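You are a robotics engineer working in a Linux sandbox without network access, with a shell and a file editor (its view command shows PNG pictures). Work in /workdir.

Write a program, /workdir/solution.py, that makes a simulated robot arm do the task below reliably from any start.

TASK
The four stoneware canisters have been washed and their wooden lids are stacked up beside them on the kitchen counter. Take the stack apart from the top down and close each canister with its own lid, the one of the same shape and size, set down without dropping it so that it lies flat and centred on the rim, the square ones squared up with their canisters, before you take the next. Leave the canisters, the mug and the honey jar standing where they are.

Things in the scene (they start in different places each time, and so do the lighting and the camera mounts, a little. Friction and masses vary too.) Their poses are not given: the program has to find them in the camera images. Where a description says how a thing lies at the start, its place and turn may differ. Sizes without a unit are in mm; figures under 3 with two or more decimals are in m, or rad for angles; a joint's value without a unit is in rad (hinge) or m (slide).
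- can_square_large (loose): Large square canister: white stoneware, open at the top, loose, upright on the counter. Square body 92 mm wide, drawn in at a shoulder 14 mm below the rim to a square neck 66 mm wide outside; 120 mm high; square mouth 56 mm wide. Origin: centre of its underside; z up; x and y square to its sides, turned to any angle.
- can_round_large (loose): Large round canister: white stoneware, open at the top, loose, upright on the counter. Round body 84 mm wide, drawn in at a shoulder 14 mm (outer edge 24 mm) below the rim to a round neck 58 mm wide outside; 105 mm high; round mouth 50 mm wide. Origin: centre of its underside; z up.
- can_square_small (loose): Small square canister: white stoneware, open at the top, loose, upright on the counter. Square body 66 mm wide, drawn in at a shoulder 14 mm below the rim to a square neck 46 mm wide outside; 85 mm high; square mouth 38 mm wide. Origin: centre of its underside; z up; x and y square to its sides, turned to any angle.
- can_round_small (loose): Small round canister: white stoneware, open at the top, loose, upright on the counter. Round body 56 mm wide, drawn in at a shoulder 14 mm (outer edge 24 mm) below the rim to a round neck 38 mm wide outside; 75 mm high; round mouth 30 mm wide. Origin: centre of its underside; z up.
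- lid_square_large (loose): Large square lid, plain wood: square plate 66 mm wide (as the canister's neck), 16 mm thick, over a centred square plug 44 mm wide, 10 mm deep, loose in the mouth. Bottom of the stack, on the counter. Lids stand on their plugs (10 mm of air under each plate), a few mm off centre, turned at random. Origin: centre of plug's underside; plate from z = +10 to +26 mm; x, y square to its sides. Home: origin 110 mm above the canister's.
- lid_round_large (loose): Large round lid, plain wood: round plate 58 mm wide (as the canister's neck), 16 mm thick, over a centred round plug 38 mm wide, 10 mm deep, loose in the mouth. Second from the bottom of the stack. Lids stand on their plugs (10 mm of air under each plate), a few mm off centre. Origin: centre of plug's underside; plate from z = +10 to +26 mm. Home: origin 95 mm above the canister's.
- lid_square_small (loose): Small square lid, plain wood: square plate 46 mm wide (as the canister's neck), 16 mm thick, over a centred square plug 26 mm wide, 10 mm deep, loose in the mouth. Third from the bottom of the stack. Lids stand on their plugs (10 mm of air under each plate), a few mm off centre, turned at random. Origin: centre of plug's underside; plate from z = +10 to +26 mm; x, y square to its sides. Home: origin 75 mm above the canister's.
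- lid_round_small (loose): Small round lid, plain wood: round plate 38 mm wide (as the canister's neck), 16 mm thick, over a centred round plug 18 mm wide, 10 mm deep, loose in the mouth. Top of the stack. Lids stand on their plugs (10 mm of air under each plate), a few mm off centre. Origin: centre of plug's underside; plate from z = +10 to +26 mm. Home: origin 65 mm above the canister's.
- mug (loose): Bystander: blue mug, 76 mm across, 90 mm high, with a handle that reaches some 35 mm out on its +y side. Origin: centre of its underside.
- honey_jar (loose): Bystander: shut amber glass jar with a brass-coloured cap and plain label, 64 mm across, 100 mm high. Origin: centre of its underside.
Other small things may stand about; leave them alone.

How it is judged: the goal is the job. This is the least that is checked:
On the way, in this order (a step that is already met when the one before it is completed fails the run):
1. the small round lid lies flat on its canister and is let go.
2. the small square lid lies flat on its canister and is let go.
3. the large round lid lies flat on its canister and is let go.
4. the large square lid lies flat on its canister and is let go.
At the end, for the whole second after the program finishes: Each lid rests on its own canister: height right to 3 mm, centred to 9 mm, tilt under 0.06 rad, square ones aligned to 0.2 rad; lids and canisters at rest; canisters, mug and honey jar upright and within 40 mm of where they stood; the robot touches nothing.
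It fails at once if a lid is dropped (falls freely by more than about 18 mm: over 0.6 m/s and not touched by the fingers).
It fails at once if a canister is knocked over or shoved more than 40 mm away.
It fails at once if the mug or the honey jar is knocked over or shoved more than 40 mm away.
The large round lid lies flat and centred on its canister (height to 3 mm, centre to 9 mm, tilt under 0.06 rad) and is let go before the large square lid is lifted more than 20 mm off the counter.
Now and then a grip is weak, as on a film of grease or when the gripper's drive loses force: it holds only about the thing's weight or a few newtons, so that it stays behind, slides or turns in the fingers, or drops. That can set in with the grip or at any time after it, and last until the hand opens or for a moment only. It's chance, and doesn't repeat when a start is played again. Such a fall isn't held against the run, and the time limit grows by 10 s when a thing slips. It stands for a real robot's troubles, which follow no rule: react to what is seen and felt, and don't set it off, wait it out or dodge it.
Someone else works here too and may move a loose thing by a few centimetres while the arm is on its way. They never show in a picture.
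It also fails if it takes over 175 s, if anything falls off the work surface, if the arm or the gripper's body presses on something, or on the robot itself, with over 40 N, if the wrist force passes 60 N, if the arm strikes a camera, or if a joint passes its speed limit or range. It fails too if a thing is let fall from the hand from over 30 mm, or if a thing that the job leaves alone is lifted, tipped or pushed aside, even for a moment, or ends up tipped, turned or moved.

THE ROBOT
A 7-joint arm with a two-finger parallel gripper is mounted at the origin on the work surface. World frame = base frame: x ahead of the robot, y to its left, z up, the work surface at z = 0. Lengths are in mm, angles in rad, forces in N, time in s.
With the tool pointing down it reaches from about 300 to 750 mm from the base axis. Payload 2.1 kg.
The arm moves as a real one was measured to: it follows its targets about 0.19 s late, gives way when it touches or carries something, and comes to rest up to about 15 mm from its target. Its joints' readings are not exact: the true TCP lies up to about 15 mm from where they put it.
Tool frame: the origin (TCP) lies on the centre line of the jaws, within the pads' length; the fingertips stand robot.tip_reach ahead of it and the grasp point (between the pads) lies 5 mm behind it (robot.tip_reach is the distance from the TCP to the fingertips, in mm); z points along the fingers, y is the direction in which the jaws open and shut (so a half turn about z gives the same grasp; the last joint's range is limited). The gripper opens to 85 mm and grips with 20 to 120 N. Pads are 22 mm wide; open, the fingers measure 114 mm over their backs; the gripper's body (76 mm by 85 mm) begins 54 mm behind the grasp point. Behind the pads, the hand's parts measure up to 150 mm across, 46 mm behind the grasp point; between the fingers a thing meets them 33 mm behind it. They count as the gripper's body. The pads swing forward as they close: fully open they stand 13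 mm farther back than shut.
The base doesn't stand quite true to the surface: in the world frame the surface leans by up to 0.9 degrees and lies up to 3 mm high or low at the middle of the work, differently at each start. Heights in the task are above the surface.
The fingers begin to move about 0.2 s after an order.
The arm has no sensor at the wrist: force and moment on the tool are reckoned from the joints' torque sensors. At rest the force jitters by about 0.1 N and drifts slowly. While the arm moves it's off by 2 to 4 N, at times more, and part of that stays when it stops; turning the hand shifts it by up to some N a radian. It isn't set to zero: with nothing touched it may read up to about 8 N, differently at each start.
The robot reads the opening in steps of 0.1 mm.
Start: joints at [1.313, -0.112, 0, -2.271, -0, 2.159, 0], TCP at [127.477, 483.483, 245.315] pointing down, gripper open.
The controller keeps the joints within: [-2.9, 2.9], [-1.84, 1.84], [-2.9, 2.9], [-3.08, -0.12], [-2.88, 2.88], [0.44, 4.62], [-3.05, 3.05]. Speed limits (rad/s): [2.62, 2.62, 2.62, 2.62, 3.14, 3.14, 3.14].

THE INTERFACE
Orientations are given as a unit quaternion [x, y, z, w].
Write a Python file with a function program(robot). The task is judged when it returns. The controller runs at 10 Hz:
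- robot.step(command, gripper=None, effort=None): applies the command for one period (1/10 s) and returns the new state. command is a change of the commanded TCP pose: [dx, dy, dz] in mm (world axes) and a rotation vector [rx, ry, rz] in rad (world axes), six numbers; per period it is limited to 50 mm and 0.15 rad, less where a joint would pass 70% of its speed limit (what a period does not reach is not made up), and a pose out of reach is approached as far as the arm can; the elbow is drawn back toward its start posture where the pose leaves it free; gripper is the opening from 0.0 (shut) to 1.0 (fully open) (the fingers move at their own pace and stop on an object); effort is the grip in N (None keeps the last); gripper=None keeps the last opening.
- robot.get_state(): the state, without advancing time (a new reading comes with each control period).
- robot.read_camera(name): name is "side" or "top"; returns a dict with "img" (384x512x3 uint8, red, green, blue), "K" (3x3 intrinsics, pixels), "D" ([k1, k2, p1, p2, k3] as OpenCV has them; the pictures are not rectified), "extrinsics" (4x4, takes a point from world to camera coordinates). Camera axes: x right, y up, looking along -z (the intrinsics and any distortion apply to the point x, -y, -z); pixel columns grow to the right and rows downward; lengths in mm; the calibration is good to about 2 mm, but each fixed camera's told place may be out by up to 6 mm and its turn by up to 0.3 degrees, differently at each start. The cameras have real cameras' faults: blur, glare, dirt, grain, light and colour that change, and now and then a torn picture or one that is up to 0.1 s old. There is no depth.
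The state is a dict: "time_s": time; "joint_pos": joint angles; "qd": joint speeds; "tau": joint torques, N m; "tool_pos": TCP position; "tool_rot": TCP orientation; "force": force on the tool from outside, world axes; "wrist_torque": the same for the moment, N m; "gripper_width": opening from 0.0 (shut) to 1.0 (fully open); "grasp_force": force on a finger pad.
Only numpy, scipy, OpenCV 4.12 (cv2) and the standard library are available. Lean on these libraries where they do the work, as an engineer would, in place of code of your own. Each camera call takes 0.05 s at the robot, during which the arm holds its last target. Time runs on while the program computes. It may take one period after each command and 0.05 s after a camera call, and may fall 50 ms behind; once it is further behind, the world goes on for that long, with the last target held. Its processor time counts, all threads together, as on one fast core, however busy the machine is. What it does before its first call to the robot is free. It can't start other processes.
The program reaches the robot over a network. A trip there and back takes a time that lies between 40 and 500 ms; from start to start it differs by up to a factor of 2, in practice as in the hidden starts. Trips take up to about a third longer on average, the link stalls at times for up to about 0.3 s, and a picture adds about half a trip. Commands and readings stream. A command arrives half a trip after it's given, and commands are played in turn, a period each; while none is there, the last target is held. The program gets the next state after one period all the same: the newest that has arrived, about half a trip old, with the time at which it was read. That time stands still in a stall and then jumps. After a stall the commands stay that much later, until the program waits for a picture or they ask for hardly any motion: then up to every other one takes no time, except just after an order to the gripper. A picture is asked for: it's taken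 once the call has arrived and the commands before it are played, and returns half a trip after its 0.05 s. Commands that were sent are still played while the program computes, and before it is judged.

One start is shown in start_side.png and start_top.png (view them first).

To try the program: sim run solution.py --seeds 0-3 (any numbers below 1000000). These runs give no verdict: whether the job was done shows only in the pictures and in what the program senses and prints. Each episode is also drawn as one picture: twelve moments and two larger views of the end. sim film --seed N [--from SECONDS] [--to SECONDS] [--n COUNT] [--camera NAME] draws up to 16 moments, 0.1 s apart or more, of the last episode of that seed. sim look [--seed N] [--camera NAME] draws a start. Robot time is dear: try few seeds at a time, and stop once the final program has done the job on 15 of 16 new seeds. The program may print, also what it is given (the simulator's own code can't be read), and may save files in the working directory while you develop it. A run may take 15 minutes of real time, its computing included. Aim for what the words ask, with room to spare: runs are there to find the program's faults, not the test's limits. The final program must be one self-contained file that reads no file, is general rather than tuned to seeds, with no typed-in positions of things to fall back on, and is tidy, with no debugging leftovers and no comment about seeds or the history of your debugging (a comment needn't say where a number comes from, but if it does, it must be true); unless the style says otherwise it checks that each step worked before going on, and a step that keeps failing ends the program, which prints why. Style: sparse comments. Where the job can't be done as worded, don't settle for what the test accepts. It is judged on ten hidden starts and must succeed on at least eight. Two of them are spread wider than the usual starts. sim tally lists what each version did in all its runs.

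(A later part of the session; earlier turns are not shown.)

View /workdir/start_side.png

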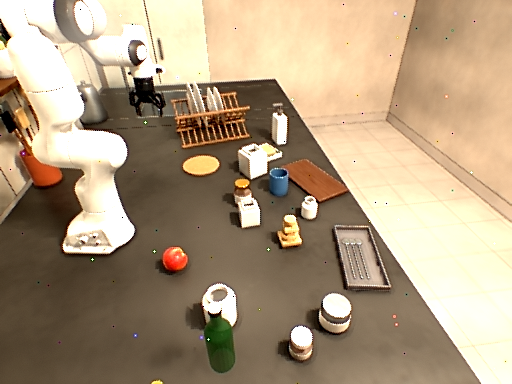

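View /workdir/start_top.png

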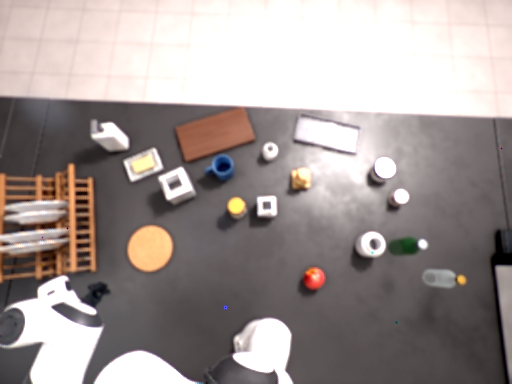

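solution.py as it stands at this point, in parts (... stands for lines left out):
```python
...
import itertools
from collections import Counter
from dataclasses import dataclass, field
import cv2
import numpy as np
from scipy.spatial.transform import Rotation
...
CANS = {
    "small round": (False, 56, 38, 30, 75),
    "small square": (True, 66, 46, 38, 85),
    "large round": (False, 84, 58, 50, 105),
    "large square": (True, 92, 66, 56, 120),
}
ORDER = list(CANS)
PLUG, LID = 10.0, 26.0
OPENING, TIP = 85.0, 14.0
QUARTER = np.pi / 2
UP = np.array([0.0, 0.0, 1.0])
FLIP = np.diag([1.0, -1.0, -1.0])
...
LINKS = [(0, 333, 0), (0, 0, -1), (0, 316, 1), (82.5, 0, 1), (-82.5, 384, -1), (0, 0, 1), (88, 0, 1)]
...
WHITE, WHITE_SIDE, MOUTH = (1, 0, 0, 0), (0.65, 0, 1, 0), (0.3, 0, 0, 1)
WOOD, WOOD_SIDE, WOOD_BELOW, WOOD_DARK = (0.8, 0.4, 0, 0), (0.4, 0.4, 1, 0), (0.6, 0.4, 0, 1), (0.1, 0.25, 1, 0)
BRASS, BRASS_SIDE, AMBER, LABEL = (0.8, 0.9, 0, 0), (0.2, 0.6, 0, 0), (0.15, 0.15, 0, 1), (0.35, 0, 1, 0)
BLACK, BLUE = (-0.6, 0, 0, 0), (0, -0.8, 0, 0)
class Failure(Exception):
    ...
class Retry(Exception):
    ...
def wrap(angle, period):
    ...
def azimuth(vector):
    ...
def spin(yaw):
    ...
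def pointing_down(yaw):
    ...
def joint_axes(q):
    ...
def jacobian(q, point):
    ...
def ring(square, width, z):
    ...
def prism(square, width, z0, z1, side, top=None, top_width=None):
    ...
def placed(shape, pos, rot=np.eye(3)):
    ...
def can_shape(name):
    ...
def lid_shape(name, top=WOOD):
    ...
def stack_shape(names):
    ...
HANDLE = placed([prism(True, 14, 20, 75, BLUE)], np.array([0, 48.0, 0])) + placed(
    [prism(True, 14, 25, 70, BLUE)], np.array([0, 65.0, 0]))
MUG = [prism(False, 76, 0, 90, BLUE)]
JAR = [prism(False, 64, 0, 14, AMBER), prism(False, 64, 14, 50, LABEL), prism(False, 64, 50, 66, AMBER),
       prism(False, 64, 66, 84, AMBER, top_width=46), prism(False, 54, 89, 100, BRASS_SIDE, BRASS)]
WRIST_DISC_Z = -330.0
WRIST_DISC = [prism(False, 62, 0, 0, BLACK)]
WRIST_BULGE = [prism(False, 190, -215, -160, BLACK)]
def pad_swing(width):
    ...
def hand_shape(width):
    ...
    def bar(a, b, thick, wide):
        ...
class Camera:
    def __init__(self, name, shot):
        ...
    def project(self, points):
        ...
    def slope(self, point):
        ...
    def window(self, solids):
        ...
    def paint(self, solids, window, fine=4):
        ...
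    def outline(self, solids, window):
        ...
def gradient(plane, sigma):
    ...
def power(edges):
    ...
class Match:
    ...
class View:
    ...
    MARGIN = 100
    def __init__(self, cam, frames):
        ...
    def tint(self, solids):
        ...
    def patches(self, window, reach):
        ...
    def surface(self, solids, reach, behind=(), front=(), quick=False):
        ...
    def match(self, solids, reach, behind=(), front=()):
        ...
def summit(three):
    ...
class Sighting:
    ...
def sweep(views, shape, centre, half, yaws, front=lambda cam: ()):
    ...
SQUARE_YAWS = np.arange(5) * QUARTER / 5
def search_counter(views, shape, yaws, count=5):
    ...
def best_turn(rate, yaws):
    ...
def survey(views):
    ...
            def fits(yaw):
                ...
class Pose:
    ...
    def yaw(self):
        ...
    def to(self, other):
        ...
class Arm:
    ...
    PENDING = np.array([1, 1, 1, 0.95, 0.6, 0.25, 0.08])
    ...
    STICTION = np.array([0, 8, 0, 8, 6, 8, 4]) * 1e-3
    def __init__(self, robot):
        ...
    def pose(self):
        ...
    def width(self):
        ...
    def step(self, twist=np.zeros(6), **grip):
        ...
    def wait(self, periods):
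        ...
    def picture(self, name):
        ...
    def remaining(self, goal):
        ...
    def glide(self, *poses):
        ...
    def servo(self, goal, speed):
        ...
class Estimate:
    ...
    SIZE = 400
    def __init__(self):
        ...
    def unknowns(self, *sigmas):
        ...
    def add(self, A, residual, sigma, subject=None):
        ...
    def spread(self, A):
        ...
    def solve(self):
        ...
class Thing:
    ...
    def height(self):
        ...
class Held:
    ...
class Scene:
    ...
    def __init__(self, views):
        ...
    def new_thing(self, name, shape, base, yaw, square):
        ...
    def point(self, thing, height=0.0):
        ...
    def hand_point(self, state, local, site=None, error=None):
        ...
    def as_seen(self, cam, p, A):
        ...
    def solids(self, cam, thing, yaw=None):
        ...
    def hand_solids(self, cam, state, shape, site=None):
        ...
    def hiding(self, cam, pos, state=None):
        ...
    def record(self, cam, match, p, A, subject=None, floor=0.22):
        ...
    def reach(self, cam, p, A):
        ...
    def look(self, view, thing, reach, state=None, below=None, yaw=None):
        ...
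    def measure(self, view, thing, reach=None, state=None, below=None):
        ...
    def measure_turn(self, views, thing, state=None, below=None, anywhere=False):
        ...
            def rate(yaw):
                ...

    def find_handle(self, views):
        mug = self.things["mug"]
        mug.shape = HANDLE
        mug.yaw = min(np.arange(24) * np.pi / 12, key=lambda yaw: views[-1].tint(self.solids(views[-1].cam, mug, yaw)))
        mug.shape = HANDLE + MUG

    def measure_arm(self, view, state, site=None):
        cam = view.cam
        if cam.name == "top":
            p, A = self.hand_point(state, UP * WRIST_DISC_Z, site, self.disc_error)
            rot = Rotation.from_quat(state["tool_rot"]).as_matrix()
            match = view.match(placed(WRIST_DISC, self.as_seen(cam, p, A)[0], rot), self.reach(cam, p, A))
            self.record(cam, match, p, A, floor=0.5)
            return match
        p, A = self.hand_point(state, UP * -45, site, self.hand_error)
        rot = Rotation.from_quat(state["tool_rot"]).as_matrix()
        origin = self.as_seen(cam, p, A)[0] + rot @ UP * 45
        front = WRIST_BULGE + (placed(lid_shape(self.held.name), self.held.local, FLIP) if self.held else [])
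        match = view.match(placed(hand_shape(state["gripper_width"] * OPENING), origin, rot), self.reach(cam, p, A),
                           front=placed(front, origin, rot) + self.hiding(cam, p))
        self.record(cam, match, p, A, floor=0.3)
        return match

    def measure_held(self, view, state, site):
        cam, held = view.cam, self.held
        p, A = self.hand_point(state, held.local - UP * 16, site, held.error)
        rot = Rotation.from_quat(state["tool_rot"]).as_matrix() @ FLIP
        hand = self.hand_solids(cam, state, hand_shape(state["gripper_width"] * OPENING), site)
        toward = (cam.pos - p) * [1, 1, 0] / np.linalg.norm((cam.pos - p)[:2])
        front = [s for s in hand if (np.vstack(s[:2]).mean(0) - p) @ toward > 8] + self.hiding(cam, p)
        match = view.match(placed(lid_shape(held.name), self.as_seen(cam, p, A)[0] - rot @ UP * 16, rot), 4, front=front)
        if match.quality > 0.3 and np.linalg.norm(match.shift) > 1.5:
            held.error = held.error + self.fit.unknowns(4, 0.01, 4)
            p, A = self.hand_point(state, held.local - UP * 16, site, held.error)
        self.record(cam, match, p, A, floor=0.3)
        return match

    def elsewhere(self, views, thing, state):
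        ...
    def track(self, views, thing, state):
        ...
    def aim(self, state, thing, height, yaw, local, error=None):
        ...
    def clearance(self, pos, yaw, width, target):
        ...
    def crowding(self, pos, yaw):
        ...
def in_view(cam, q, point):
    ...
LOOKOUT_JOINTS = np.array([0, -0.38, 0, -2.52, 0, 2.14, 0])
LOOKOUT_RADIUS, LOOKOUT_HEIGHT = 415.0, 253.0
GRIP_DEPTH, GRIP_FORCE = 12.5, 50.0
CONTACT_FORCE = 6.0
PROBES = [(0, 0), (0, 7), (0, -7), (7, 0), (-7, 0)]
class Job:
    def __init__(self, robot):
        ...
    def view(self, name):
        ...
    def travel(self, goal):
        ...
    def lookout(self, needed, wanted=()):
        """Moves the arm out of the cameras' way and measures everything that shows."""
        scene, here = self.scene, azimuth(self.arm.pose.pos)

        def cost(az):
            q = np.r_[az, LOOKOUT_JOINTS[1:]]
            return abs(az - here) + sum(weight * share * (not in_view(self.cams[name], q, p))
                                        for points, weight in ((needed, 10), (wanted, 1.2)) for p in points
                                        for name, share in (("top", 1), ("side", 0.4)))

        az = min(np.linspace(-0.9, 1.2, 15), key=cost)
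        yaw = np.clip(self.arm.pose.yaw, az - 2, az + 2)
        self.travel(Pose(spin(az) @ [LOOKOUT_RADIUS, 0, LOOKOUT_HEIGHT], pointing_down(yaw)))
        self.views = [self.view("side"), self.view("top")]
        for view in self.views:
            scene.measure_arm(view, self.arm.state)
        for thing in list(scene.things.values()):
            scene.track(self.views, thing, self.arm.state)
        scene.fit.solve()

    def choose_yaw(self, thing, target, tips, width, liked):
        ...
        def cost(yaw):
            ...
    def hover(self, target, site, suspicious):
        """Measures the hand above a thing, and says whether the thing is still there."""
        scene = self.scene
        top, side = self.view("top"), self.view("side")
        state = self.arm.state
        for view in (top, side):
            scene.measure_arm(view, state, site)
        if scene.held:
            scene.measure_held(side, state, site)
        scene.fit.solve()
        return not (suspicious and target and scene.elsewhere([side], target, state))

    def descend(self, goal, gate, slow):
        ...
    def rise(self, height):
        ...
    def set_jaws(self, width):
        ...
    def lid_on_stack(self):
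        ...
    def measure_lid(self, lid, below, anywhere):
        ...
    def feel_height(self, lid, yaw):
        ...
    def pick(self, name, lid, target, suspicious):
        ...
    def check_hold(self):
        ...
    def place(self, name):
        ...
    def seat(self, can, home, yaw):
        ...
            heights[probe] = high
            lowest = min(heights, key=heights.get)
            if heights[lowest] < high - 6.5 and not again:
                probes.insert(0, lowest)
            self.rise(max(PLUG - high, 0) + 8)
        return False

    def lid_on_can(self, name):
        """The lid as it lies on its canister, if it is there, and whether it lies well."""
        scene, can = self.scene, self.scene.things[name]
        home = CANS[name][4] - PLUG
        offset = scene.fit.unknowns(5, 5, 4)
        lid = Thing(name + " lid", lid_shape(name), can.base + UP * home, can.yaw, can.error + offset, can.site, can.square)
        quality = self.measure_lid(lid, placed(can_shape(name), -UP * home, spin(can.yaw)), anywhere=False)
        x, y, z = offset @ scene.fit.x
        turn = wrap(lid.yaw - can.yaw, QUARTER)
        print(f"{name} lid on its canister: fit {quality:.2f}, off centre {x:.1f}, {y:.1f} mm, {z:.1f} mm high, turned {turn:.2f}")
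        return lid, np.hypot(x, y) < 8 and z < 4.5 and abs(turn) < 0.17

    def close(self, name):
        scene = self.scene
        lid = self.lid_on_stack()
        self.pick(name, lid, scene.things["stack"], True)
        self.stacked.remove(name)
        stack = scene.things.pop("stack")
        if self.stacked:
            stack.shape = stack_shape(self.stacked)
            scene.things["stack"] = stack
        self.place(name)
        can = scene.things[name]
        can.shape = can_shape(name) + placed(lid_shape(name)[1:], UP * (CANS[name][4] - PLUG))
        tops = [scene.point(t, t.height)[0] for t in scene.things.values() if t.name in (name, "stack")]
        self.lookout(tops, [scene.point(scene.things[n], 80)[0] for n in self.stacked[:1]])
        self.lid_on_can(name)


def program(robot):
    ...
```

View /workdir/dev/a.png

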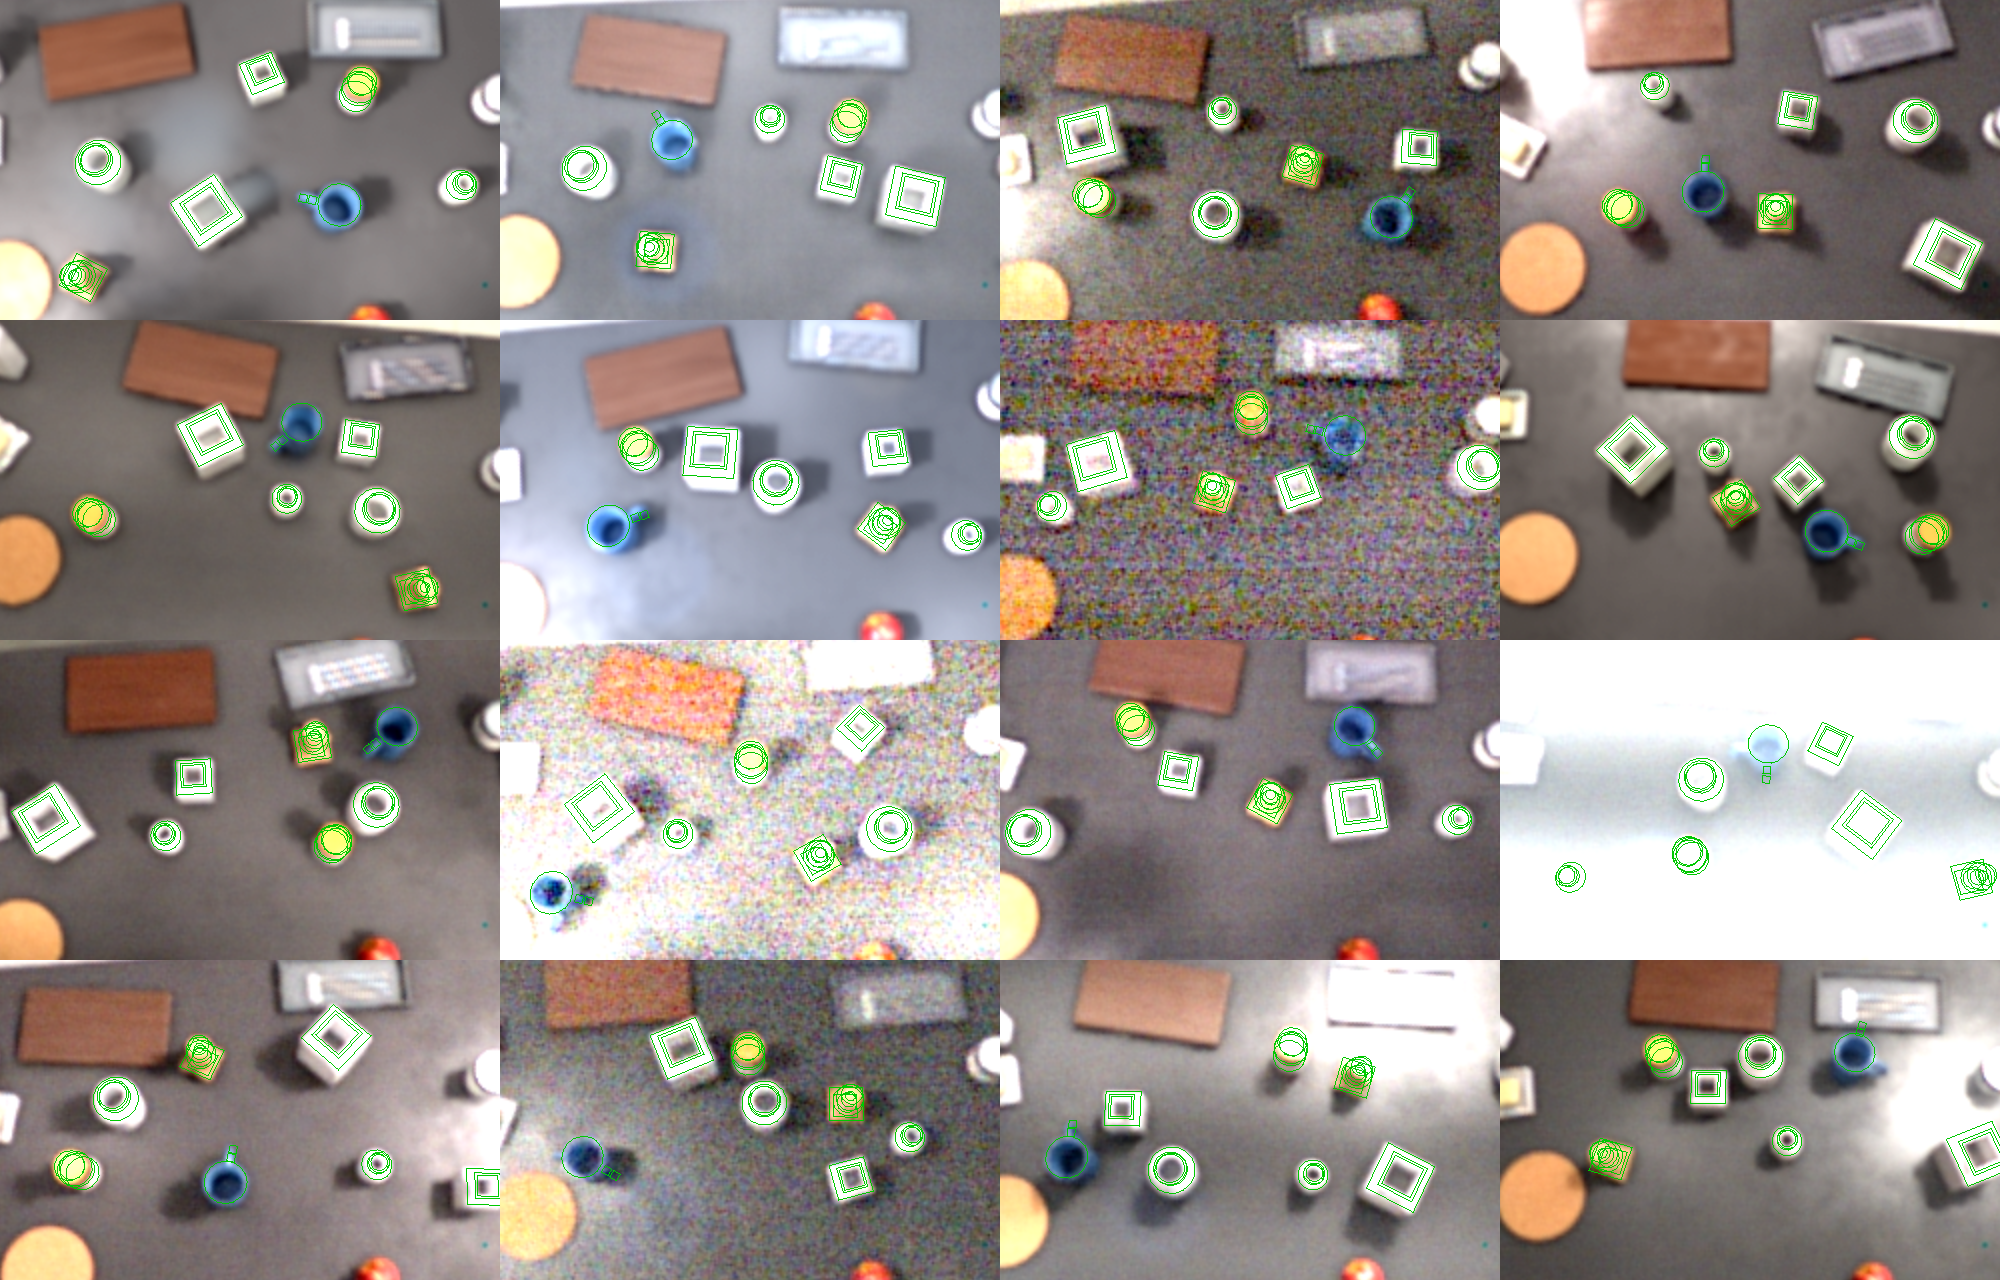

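```bash
cd /workdir; cat > dev/tail.py <<'E'


import pickle as _pk, time as _tm, traceback as _tb
_prog=program
def program(robot):
    np.set_printoptions(precision=1,suppress=True,linewidth=200)
    L={'pics':[],'steps':[],'m':[]};T=lambda:'%6.1f'%robot.get_state()['time_s'];J=[None]
    def patch(cls,name,after=None,before=None):
        f=getattr(cls,name)
        def g(self,*a,**k):
            if before: before(self,*a,**k)
            r=f(self,*a,**k)
            if after: after(self,r,*a,**k)
            return r
        setattr(cls,name,g)
    patch(Arm,'picture',lambda s,r,n:L['pics'].append((n,r,s.state)))
    patch(Arm,'step',lambda s,r,*a,**k:L['steps'].append((s.state,k)))
    fm=lambda m:'(%.1f,%.1f)q%.2f'%(*m.shift,m.quality)
    buf=[]
    def flush():
        if buf: print('      ',' '.join(buf)); buf.clear()
    def arm_after(s,r,v,st,*a):
        buf.append(('disc' if v.cam.name=='top' else 'hand')+fm(r)); L['m'].append((len(L['pics']),v.cam.name,st,r.shift,r.quality))
    patch(Scene,'measure_arm',arm_after)
    patch(Scene,'measure_held',lambda s,r,*a:buf.append('held'+fm(r)))
    patch(Scene,'measure',lambda s,r,v,t,*a,**k:buf.append(v.cam.name+'-lid'+fm(r)) if t.name.endswith('lid') else None)
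    def init(s,r,*a):
        J[0]=s;print(T(),'frames',s.frames,{n:s.scene.point(t)[0][:2].round().astype(int).tolist() for n,t in s.scene.things.items()})
    patch(Job,'__init__',init)
    def desc(s,r,goal,*a,**k):
        flush();print(T(),'descend contact',r,'off',s.arm.pose.to(goal)[:3],'yaw %.2f'%goal.yaw)
    patch(Job,'descend',desc)
    def jaws(s,r,w):
        if w==0: print(T(),'gripped %.1f force %.1f'%(s.arm.width,s.arm.state['grasp_force']))
    patch(Job,'set_jaws',jaws)
    patch(Job,'hover',lambda s,r,*a:buf.append('| hover@%s %s w%.1f f%.0f'%(T(),r,s.arm.width,s.arm.state['grasp_force'])))
    patch(Job,'lookout',lambda s,r,*a:buf.append('| lookout@%s'%T()))
    patch(Job,'lid_on_can',lambda s,r,*a:flush())
    def add(s,A,res,sig,*a):
        if np.ndim(res)==0: print('       touch residual %.1f +- %.1f'%(res,s.spread(np.atleast_2d(A))[0]))
    patch(Estimate,'add',before=add)
    try: _prog(robot)
    except Exception: print(_tb.format_exc())
    flush();sc=J[0].scene;x=sc.fit.x
    print(T(),'joints',sc.joint_error@x*1000,'disc',sc.disc_error@x,'hand',sc.hand_error@x,'lean',sc.lean@x*1000,'n',len(sc.fit.priors))
    _pk.dump(L,open('/workdir/data/last_%d.pkl'%(_tm.time()*1000),'wb'))
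E
cat > dev/go.sh <<'E'
#!/bin/bash
cd /workdir; cat solution.py dev/tail.py > dev/logged.py
for s in "$@"; do sim run dev/logged.py --seeds $s | grep -v '^1 run' | sed 's/peaks (forces.*limit)/peaks/' | tee dev/log_$s.txt; mv data/last_* data/run$s.pkl 2>/dev/null; done
E
chmod +x dev/go.sh; time dev/go.sh 8
```

```text
seed 8: ran (21.21 s, 2.45 s of it while the program computed)
  peaks: {'wrist_N': 9.48, 'joint_speed': 0.28}
  printed:
       5.7 frames {'side': 1, 'top': 2} {'small round': [490, 182], 'small square': [593, 120], 'large round': [504, -211], 'large square': [532, 389], 'stack': [649, -116], 'mug': [648, -271], 'jar': [445, -128]}
           side-lid(-0.1,0.7)q0.66 top-lid(-0.7,-0.3)q0.67 disc(0.9,-0.4)q0.66 hand(-0.4,0.8)q0.28 | hover@  10.1 True w0.0 f0
      11.9 descend contact True off [  2.9   0.5 -16.8] yaw 0.00
           touch residual -7.7 +- 2.3
      17.6 descend contact False off [ 0.5 -1.1 -0.5] yaw 0.00
      18.8 gripped 34.6 force 49.6
    stopped: the fingers closed to 34.6 mm on a 38 mm lid
      19.6 joints [-2.1  5.6 -0.1 -3.7  2.7 -2.8 -0. ] disc [ 0.1  0.2 -0.7] hand [-0.  -0.  -0.6] lean [-6.8 -3.5] n 73
seed 8 drawn, picture: /workdir/pics/film_36_8.png

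real	0m18.593s
user	0m0.038s
sys	0m0.000s
```

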